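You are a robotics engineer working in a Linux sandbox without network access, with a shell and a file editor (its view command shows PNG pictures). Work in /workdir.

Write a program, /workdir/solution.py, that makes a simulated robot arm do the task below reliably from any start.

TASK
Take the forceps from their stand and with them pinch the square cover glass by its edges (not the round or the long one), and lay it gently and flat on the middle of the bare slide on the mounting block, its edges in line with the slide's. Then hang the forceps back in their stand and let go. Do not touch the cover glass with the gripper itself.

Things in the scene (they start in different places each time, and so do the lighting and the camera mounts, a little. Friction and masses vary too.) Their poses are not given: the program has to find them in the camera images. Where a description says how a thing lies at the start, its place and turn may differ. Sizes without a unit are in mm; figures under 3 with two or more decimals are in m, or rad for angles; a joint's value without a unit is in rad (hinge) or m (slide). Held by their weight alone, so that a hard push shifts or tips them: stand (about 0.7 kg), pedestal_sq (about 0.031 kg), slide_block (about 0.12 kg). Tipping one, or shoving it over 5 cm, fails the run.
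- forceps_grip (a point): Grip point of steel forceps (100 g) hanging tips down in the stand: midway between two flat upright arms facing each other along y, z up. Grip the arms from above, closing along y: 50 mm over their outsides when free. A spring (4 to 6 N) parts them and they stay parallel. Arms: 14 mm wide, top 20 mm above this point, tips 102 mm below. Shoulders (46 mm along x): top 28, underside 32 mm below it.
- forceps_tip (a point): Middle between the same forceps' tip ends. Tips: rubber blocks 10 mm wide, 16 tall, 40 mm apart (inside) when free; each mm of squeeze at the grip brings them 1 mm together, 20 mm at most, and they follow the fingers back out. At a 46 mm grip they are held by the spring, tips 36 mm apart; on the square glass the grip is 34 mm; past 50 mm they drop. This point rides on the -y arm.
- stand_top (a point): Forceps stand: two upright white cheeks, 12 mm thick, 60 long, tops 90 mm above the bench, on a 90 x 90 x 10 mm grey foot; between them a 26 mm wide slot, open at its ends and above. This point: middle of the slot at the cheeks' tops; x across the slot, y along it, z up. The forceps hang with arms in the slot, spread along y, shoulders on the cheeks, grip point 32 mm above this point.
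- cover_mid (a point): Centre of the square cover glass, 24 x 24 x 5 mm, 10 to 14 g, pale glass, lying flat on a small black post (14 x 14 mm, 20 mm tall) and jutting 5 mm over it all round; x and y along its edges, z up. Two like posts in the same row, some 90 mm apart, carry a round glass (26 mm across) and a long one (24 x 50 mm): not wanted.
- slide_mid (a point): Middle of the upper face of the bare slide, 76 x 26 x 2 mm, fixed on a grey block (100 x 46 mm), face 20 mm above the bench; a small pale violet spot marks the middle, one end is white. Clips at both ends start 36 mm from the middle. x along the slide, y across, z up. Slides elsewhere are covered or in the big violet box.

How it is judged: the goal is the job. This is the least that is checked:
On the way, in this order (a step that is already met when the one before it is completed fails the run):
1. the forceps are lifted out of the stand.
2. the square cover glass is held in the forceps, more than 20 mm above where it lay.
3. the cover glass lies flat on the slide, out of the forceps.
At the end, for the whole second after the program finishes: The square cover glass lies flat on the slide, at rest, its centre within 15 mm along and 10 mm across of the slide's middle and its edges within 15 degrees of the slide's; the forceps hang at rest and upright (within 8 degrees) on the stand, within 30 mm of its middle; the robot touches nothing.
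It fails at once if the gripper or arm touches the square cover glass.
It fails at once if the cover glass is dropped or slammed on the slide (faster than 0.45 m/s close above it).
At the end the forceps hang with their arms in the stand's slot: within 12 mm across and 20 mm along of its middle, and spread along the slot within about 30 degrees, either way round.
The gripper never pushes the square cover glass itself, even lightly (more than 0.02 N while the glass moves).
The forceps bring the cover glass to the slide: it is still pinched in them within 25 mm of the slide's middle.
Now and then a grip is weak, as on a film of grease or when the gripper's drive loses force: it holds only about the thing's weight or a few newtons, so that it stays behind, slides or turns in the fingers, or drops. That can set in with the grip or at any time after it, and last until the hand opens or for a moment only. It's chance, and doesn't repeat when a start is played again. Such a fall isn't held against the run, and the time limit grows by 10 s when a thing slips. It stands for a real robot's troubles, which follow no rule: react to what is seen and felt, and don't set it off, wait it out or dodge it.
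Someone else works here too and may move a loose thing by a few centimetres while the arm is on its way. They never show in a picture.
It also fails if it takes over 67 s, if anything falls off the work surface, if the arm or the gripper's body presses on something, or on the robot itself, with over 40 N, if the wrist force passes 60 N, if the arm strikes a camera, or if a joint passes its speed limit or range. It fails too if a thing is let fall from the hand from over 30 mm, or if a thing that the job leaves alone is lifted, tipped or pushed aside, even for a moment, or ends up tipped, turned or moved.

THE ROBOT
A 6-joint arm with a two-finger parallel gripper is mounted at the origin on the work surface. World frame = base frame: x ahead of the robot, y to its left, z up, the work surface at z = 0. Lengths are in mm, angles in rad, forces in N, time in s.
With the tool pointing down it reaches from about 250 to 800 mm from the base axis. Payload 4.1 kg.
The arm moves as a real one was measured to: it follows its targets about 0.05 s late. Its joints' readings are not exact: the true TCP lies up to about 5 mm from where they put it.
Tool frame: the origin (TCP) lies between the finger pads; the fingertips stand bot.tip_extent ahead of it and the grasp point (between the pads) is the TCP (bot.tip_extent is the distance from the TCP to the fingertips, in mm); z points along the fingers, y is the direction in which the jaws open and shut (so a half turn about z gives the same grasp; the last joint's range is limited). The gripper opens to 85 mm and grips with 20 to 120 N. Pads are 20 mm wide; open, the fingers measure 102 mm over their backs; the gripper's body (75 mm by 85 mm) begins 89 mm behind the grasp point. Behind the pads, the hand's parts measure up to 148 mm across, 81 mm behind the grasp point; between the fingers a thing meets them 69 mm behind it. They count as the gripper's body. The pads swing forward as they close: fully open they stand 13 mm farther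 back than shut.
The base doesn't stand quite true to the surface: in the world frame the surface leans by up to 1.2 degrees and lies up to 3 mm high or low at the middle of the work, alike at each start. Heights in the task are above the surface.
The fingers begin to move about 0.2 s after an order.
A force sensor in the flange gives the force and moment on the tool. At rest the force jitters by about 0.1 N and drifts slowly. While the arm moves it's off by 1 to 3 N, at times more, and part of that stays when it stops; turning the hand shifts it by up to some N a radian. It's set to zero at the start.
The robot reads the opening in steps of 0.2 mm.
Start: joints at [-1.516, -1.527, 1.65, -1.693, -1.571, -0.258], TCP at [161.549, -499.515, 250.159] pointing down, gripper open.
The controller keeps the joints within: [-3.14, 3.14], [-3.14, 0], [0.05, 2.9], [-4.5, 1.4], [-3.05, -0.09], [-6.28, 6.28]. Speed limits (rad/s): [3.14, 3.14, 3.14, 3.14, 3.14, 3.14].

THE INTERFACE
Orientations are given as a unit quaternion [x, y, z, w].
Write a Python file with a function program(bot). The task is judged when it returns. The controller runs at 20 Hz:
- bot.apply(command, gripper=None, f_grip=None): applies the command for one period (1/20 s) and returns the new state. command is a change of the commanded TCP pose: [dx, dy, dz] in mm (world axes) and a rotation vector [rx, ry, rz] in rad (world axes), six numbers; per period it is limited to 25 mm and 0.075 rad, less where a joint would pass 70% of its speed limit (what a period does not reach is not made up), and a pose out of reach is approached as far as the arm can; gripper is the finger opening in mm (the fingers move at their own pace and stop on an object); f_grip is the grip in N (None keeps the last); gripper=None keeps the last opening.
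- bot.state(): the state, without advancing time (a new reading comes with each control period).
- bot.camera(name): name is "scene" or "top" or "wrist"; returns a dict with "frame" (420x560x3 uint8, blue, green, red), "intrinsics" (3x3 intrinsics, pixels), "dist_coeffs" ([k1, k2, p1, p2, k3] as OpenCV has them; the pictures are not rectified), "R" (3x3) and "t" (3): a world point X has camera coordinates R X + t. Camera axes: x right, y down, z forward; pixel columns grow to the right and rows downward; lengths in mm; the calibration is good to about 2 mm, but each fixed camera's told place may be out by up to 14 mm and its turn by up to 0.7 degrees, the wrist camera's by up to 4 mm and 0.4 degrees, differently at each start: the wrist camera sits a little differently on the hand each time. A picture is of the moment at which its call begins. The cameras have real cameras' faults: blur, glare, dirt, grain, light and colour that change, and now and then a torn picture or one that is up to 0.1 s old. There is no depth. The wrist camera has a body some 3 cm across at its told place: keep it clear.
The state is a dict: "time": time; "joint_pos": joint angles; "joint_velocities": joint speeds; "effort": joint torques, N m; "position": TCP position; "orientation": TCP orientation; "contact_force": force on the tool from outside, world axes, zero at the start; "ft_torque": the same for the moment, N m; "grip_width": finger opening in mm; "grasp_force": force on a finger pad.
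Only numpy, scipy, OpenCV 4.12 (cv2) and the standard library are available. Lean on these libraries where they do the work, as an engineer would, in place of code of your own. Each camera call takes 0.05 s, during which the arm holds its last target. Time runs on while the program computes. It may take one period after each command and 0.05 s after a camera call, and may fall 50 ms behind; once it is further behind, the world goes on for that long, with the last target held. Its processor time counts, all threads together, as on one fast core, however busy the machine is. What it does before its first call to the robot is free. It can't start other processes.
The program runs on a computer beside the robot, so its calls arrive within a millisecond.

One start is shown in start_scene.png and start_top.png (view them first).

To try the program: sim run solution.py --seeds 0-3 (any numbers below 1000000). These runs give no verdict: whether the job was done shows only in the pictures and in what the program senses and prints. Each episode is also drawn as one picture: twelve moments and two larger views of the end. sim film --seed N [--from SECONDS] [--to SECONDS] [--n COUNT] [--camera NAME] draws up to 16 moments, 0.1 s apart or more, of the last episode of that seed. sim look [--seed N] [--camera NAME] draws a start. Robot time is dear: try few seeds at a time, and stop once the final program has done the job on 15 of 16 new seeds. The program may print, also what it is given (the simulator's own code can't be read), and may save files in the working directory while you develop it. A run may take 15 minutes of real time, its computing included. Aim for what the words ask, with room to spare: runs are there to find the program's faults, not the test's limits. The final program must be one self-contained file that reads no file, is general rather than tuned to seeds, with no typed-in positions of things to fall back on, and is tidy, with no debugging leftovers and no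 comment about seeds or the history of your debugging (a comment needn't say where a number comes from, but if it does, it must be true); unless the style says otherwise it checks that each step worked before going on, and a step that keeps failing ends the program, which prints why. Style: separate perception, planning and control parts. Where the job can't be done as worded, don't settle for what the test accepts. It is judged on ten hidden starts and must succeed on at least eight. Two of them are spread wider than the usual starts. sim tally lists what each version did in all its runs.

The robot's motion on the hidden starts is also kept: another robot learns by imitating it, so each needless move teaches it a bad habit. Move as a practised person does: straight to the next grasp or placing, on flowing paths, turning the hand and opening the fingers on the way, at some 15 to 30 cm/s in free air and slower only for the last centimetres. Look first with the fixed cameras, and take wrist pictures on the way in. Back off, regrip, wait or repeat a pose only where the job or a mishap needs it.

View /workdir/start_scene.png

View /workdir/start_top.png

```bash
cd /workdir; ls -la; sim --help; sim run --help; sim look --help; sim film --help; nproc; python3 -c "import matplotlib; print(1)"
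```

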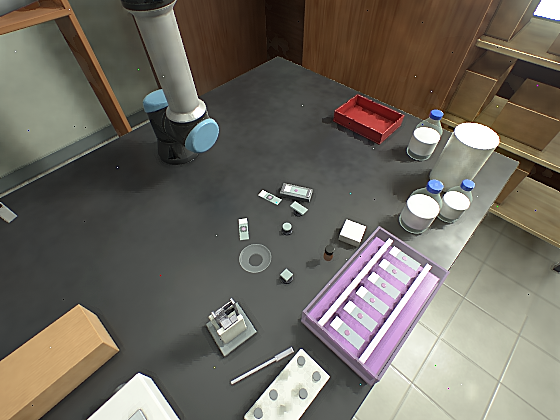

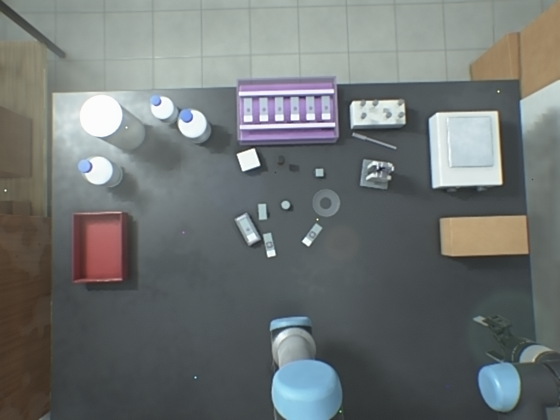

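```text
total 564
drwxr-xr-x  3 agent agent   4096 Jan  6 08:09 .
drwxr-xr-x 23 root  root    4096 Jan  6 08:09 ..
drwxr-xr-x  2 agent agent   4096 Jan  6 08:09 pics
-rw-r--r--  1 agent agent 314818 Jan  1  1970 start_scene.png
-rw-r--r--  1 agent agent 246223 Jan  1  1970 start_top.png
usage: sim [-h] {run,look,film,tally} ...

positional arguments:
  {run,look,film,tally}

options:
  -h, --help            show this help message and exit
usage: sim run [-h] [--seeds SEEDS] [--film] program

positional arguments:
  program

options:
  -h, --help     show this help message and exit
  --seeds SEEDS
  --film
usage: sim look [-h] [--seed SEED] [--camera CAMERA]

options:
  -h, --help       show this help message and exit
  --seed SEED
  --camera CAMERA
usage: sim film [-h] [--seed SEED] [--from START] [--to STOP] [--n N]
                [--camera CAMERA]

options:
  -h, --help       show this help message and exit
  --seed SEED
  --from START
  --to STOP
  --n N
  --camera CAMERA
4
Traceback (most recent call last):
  File "<string>", line 1, in <module>
    import matplotlib; print(1)
    ^^^^^^^^^^^^^^^^^
ModuleNotFoundError: No module named 'matplotlib'
```

```bash
cd /workdir; mkdir -p d; cat > cap.py <<'E'
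import numpy as np, cv2, pickle, time, os
def program(bot):
    s=bot.state(); print(s, bot.tip_extent)
    out={}
    for n in ("scene","top","wrist"):
        c=bot.camera(n); out[n]=c
        print(n,{k:np.round(v,3).tolist() for k,v in c.items() if k!='frame'})
    out['state']=s
    out['top2']=bot.camera('top');out['scene2']=bot.camera('scene')
    k=len([f for f in os.listdir('/workdir/d') if f.startswith('cap')])
    pickle.dump(out,open('/workdir/d/cap_%d.pkl'%time.time_ns(),'wb'))
E
time sim run cap.py --seeds 0-1; ls d pics; sim look --seed 2 --camera top
```

```text
seed 0: ran (1.55 s)
  peaks (forces smoothed over 0.04 s; joint_speed as a share of its limit): {'wrist_N': 0.03, 'joint_speed': 0.0}
  printed:
    {'time': 0.0, 'joint_pos': array([-1.516104, -1.527096,  1.649604, -1.6932  , -1.5708  , -0.258108]), 'joint_velocities': array([ 0.00059437, -0.00054671, -0.00246855, -0.00018955, -0.00199672,
           -0.00019104]), 'effort': array([ 3.84289892e-01, -2.46238238e+01, -2.29518675e+01, -2.51910387e+00,
            2.95397982e-02,  3.79969567e-03]), 'position': array([ 161.54648392, -499.5145416 ,  250.15471572]), 'orientation': array([ 8.08617425e-01, -5.88334818e-01, -3.43732600e-05, -3.92794111e-05]), 'contact_force': array([0., 0., 0.]), 'ft_torque': array([-2.83423899e-05, -3.98786480e-04,  2.41230089e-04]), 'grasp_force': 0.0, 'grip_width': 85.426} 19.0
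    scene {'intrinsics': [[294.622, 0.0, 279.5], [0.0, 294.622, 209.5], [0.0, 0.0, 1.0]], 'dist_coeffs': [0.003, -0.0, 0.0, 0.0, 0.0], 'R': [[0.73, 0.683, -0.009], [0.542, -0.587, -0.601], [-0.416, 0.434, -0.799]], 't': [-385.271, -196.638, 1123.633]}
    top {'intrinsics': [[374.243, 0.0, 279.5], [0.0, 374.243, 209.5], [0.0, 0.0, 1.0]], 'dist_coeffs': [-0.05, 0.06, 0.0, 0.0, 0.0], 'R': [[-0.013, -1.0, 0.001], [-0.999, 0.013, -0.048], [0.048, -0.002, -0.999]], 't': [15.758, 531.996, 1227.251]}
    wrist {'intrinsics': [[343.84, 0.0, 272.964], [0.0, 342.886, 211.696], [0.0, 0.0, 1.0]], 'dist_coeffs': [-0.051, 0.055, -0.001, 0.0, -0.018], 'R': [[-0.951, -0.308, 0.001], [-0.3, 0.927, 0.226], [-0.07, 0.215, -0.974]], 't': [13.187, 481.771, 542.61]}
seed 1: ran (1.55 s)
  peaks (forces smoothed over 0.04 s; joint_speed as a share of its limit): {'wrist_N': 0.03, 'joint_speed': 0.0}
  printed:
    {'time': 0.0, 'joint_pos': array([-1.516104, -1.527096,  1.649604, -1.6932  , -1.5708  , -0.258096]), 'joint_velocities': array([-0.0006146 ,  0.00030553, -0.00221069,  0.0004653 ,  0.00136745,
            0.0013344 ]), 'effort': array([ 3.86317822e-01, -2.46360867e+01, -2.29472391e+01, -2.51771508e+00,
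            3.98736814e-02,  8.76757110e-03]), 'position': array([ 161.54648392, -499.5145416 ,  250.15471572]), 'orientation': array([ 8.08613895e-01, -5.88339670e-01, -3.43734957e-05, -3.92792048e-05]), 'contact_force': array([0., 0., 0.]), 'ft_torque': array([0.00462216, 0.00308126, 0.00174168]), 'grasp_force': 0.0, 'grip_width': 85.426} 19.0
    scene {'intrinsics': [[294.622, 0.0, 279.5], [0.0, 294.622, 209.5], [0.0, 0.0, 1.0]], 'dist_coeffs': [0.003, -0.0, 0.0, 0.0, 0.0], 'R': [[0.749, 0.663, -0.002], [0.511, -0.579, -0.636], [-0.423, 0.475, -0.772]], 't': [-405.319, -183.032, 1097.78]}
    top {'intrinsics': [[374.243, 0.0, 279.5], [0.0, 374.243, 209.5], [0.0, 0.0, 1.0]], 'dist_coeffs': [-0.05, 0.06, 0.0, 0.0, 0.0], 'R': [[-0.02, -1.0, -0.007], [-0.998, 0.02, -0.059], [0.059, 0.006, -0.998]], 't': [43.353, 518.228, 1238.026]}
    wrist {'intrinsics': [[343.84, 0.0, 272.964], [0.0, 342.886, 211.696], [0.0, 0.0, 1.0]], 'dist_coeffs': [-0.051, 0.055, -0.001, 0.0, -0.018], 'R': [[-0.951, -0.308, 0.001], [-0.3, 0.927, 0.226], [-0.07, 0.215, -0.974]], 't': [13.186, 481.77, 542.61]}
2 run
d:
cap_1799222996345054090.pkl
cap_1799222996480720497.pkl

pics:
picture: /workdir/pics/look_1.png

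real	0m4.345s
user	0m0.026s
sys	0m0.000s
```

```bash
cd /workdir; sim run cap.py --seeds 2-13 | grep ^seed; cat > v.py <<'E'
import pickle,glob,cv2,numpy as np
fs=sorted(glob.glob('d/cap_*.pkl'))
D=[pickle.load(open(f,'rb')) for f in fs]
for d in D: print(np.round(-d['top']['R'].T@d['top']['t']), np.round(-d['scene']['R'].T@d['scene']['t']), np.round(d['state']['position']))
ims=[cv2.resize(d['top']['frame'][60:300,150:470],None,fx=2,fy=2,interpolation=cv2.INTER_CUBIC) for d in D]
cv2.imwrite('a.png',np.vstack([np.hstack(ims[i:i+3]) for i in (0,3,6)]))
cv2.imwrite('b.png',np.hstack([D[0]['wrist']['frame'],D[1]['wrist']['frame']]))
E
python3 v.py; sim tally
```

View /workdir/a.png

View /workdir/b.png

```text
seed 2: ran (1.55 s)
seed 3: ran (1.55 s)
seed 4: ran (1.55 s)
seed 5: ran (1.55 s)
seed 6: ran (1.55 s)
seed 7: ran (1.55 s)
seed 8: ran (1.55 s)
seed 9: ran (1.55 s)
seed 10: ran (1.55 s)
seed 11: ran (1.55 s)
seed 12: ran (1.55 s)
seed 13: ran (1.55 s)
[ 472.   11. 1252.] [ 855. -339.  776.] [ 162. -500.  250.]
[ 445.   25. 1267.] [ 861. -359.  730.] [ 162. -500.  250.]
[ 464.   38. 1281.] [ 872. -327.  754.] [ 162. -500.  250.]
[ 476.   22. 1280.] [ 874. -340.  756.] [ 162. -500.  250.]
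[ 459.   34. 1256.] [ 865. -347.  759.] [ 162. -500.  250.]
[ 448.   11. 1267.] [ 870. -318.  762.] [ 162. -500.  250.]
[ 483.   10. 1264.] [ 859. -339.  768.] [ 162. -500.  250.]
[ 440.   11. 1253.] [ 847. -350.  733.] [ 162. -500.  250.]
[ 465.   26. 1275.] [ 857. -328.  745.] [ 162. -500.  250.]
[ 481.   27. 1269.] [ 892. -335.  731.] [ 162. -500.  250.]
[ 487.    8. 1278.] [ 858. -327.  758.] [ 162. -500.  250.]
[ 452.   14. 1280.] [ 848. -321.  756.] [ 162. -500.  250.]
[ 464.   30. 1260.] [ 860. -327.  764.] [ 162. -500.  250.]
[ 483.   22. 1279.] [ 875. -332.  761.] [ 162. -500.  250.]
version 1, cap.py: 14 runs, on seeds 0-13; peak wrist force 0 N, highest fall 0 mm, largest shift of a thing to be left alone 0 mm
The program as it stands hasn't run.
```

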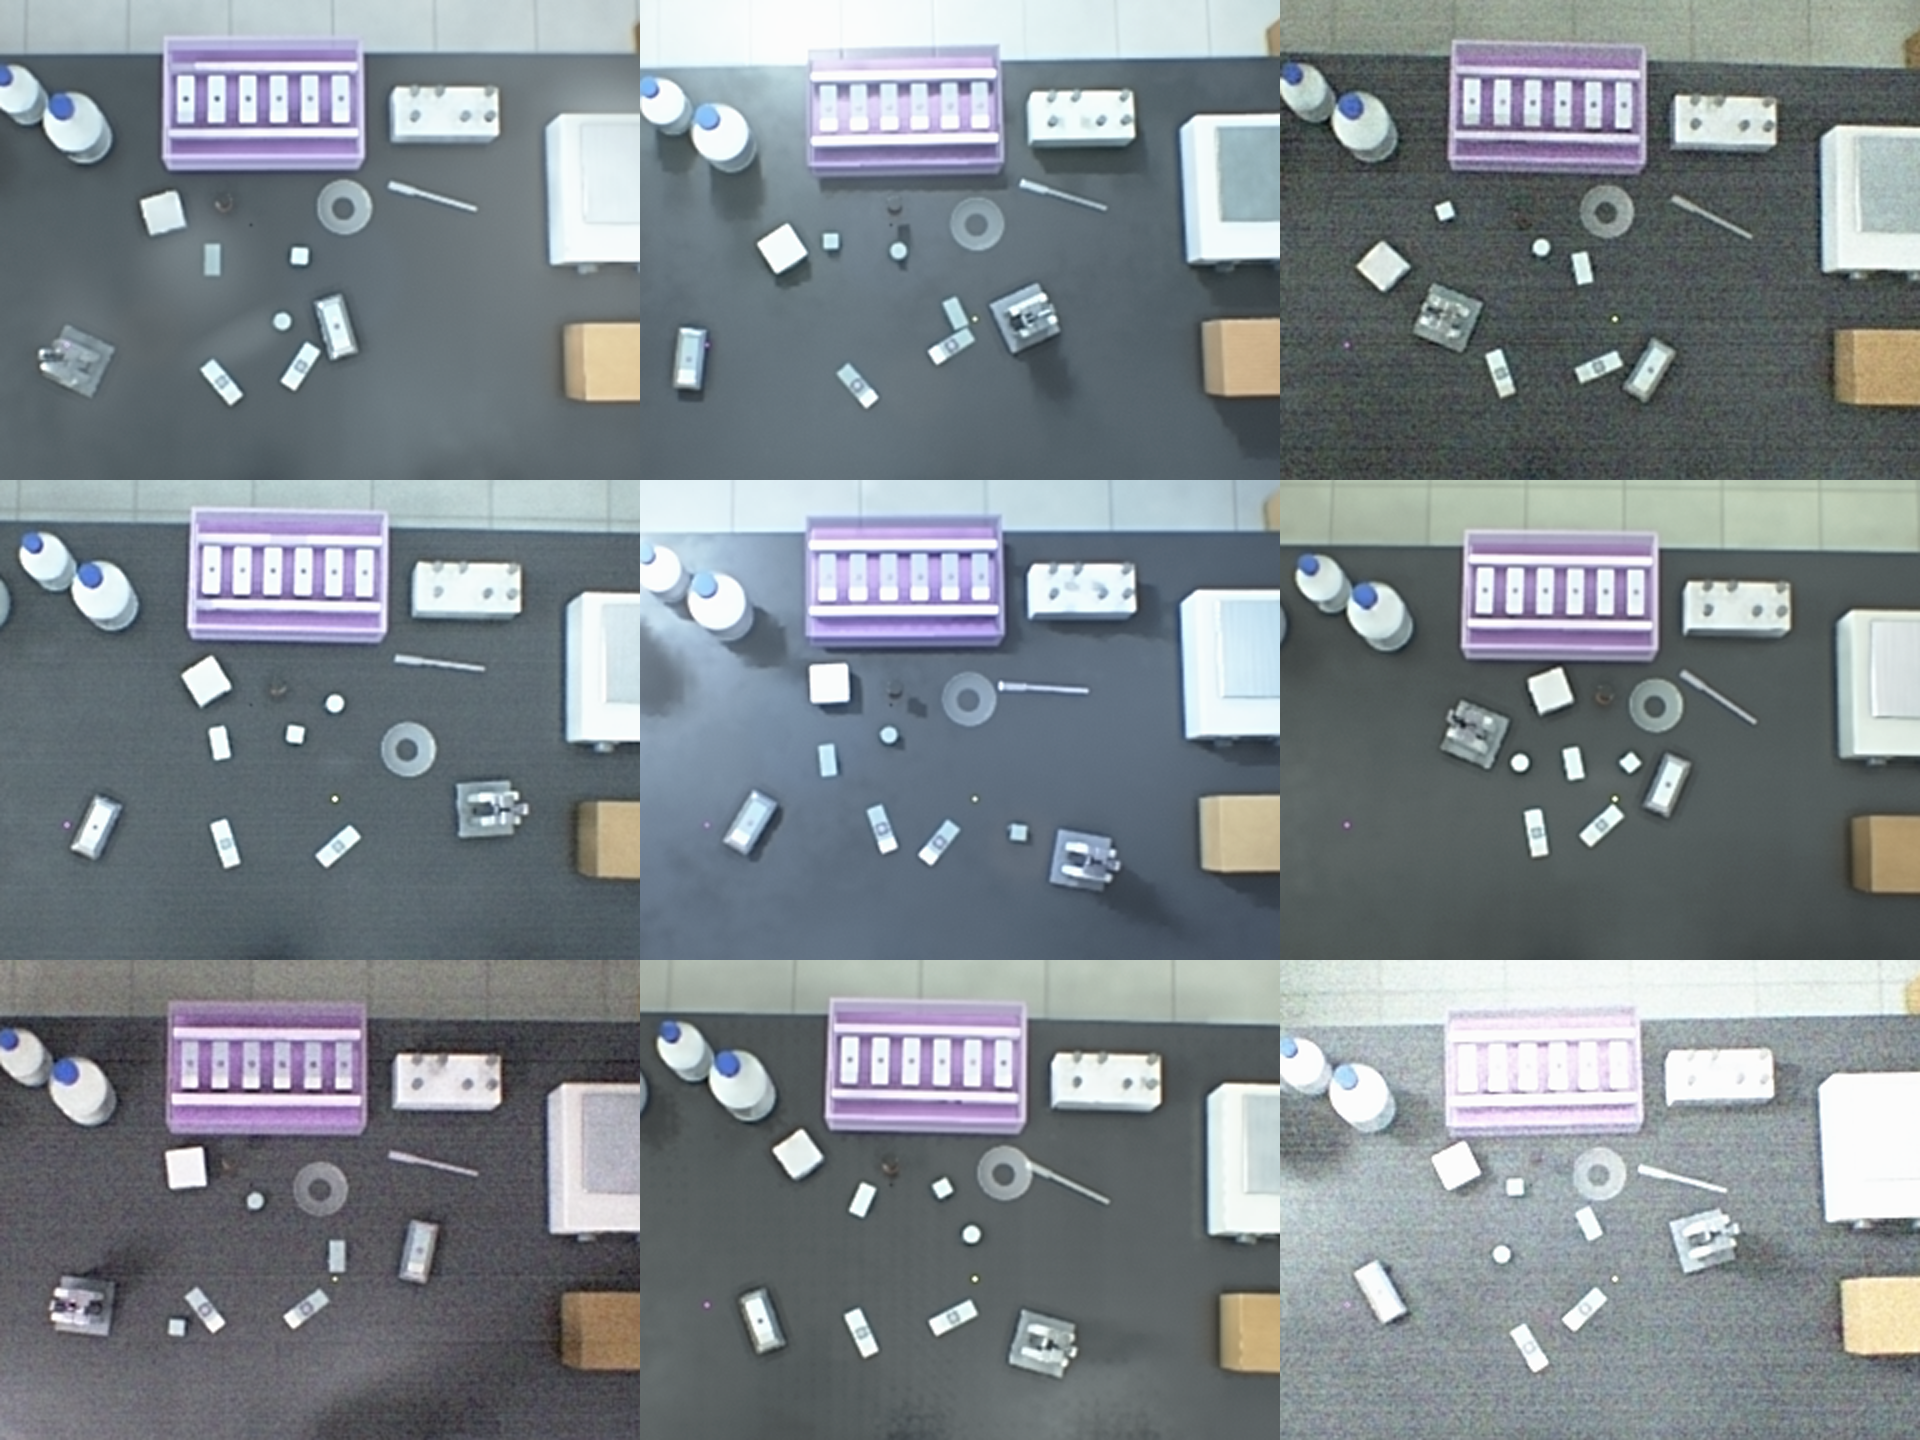

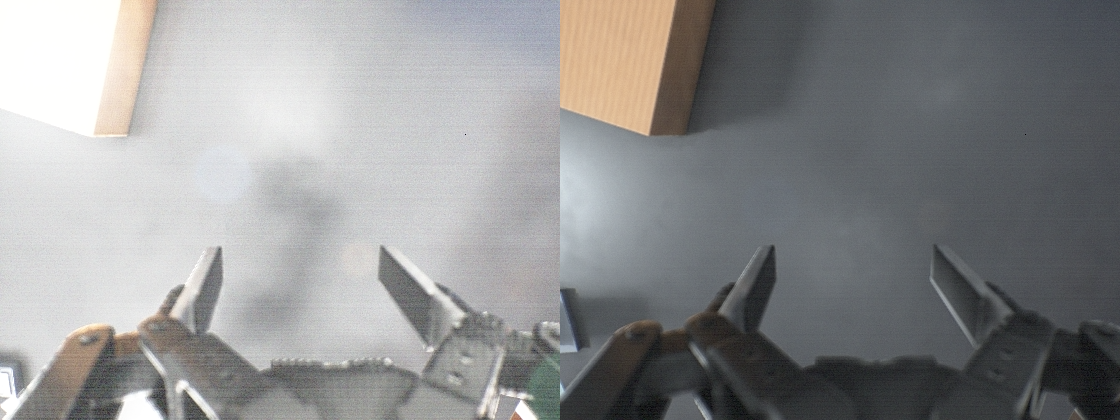

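```bash
cd /workdir; cat > v.py <<'E'
import pickle,glob,cv2,numpy as np
from scipy.spatial.transform import Rotation as Ro
np.set_printoptions(precision=3,suppress=True)
fs=sorted(glob.glob('d/cap_*.pkl'))
D=[pickle.load(open(f,'rb')) for f in fs]
for d in D[:3]:
    s=d['state'];Rt=Ro.from_quat(s['orientation']).as_matrix();c=d['wrist']
    print(Rt.T@(-c['R'].T@c['t']-s['position']));print(Rt.T@c['R'].T)
print(Rt)
def ortho(c,z,x0=250,x1=800,y0=-450,y1=450,s=1.5):
    X,Y=np.meshgrid(np.arange(x1,x0,-s),np.arange(y1,y0,-s),indexing='ij')
    P=np.stack([X,Y,np.full_like(X,z)],-1).reshape(-1,3).astype(float)
    u=cv2.projectPoints(P,cv2.Rodrigues(c['R'])[0],np.array(c['t'],float),c['intrinsics'],np.array(c['dist_coeffs']))[0].reshape(*X.shape,2).astype('f4')
    return cv2.remap(c['frame'],u[...,0],u[...,1],cv2.INTER_CUBIC)
cv2.imwrite('a.png',np.vstack([np.hstack([ortho(D[i][n],20) for i in r]) for r in ((0,1,2),(9,10,11)) for n in ('top','scene')]))
cv2.imwrite('b.png',np.vstack([np.hstack([D[i]['wrist']['frame'] for i in range(k,k+3)]) for k in (2,5,8,11)]))
E
python3 v.py
```

View /workdir/a.png

View /workdir/b.png

```text
[  66.844  -13.608 -169.652]
[[-0.    -0.974 -0.226]
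 [ 1.    -0.     0.001]
 [-0.001 -0.226  0.974]]
[  66.844  -13.608 -169.651]
[[ 0.    -0.974 -0.226]
 [ 1.    -0.     0.001]
 [-0.001 -0.226  0.974]]
[  66.845  -13.599 -169.652]
[[-0.    -0.974 -0.226]
 [ 1.    -0.     0.001]
 [-0.001 -0.226  0.974]]
[[ 0.308 -0.951 -0.   ]
 [-0.951 -0.308  0.   ]
 [-0.    -0.    -1.   ]]
```

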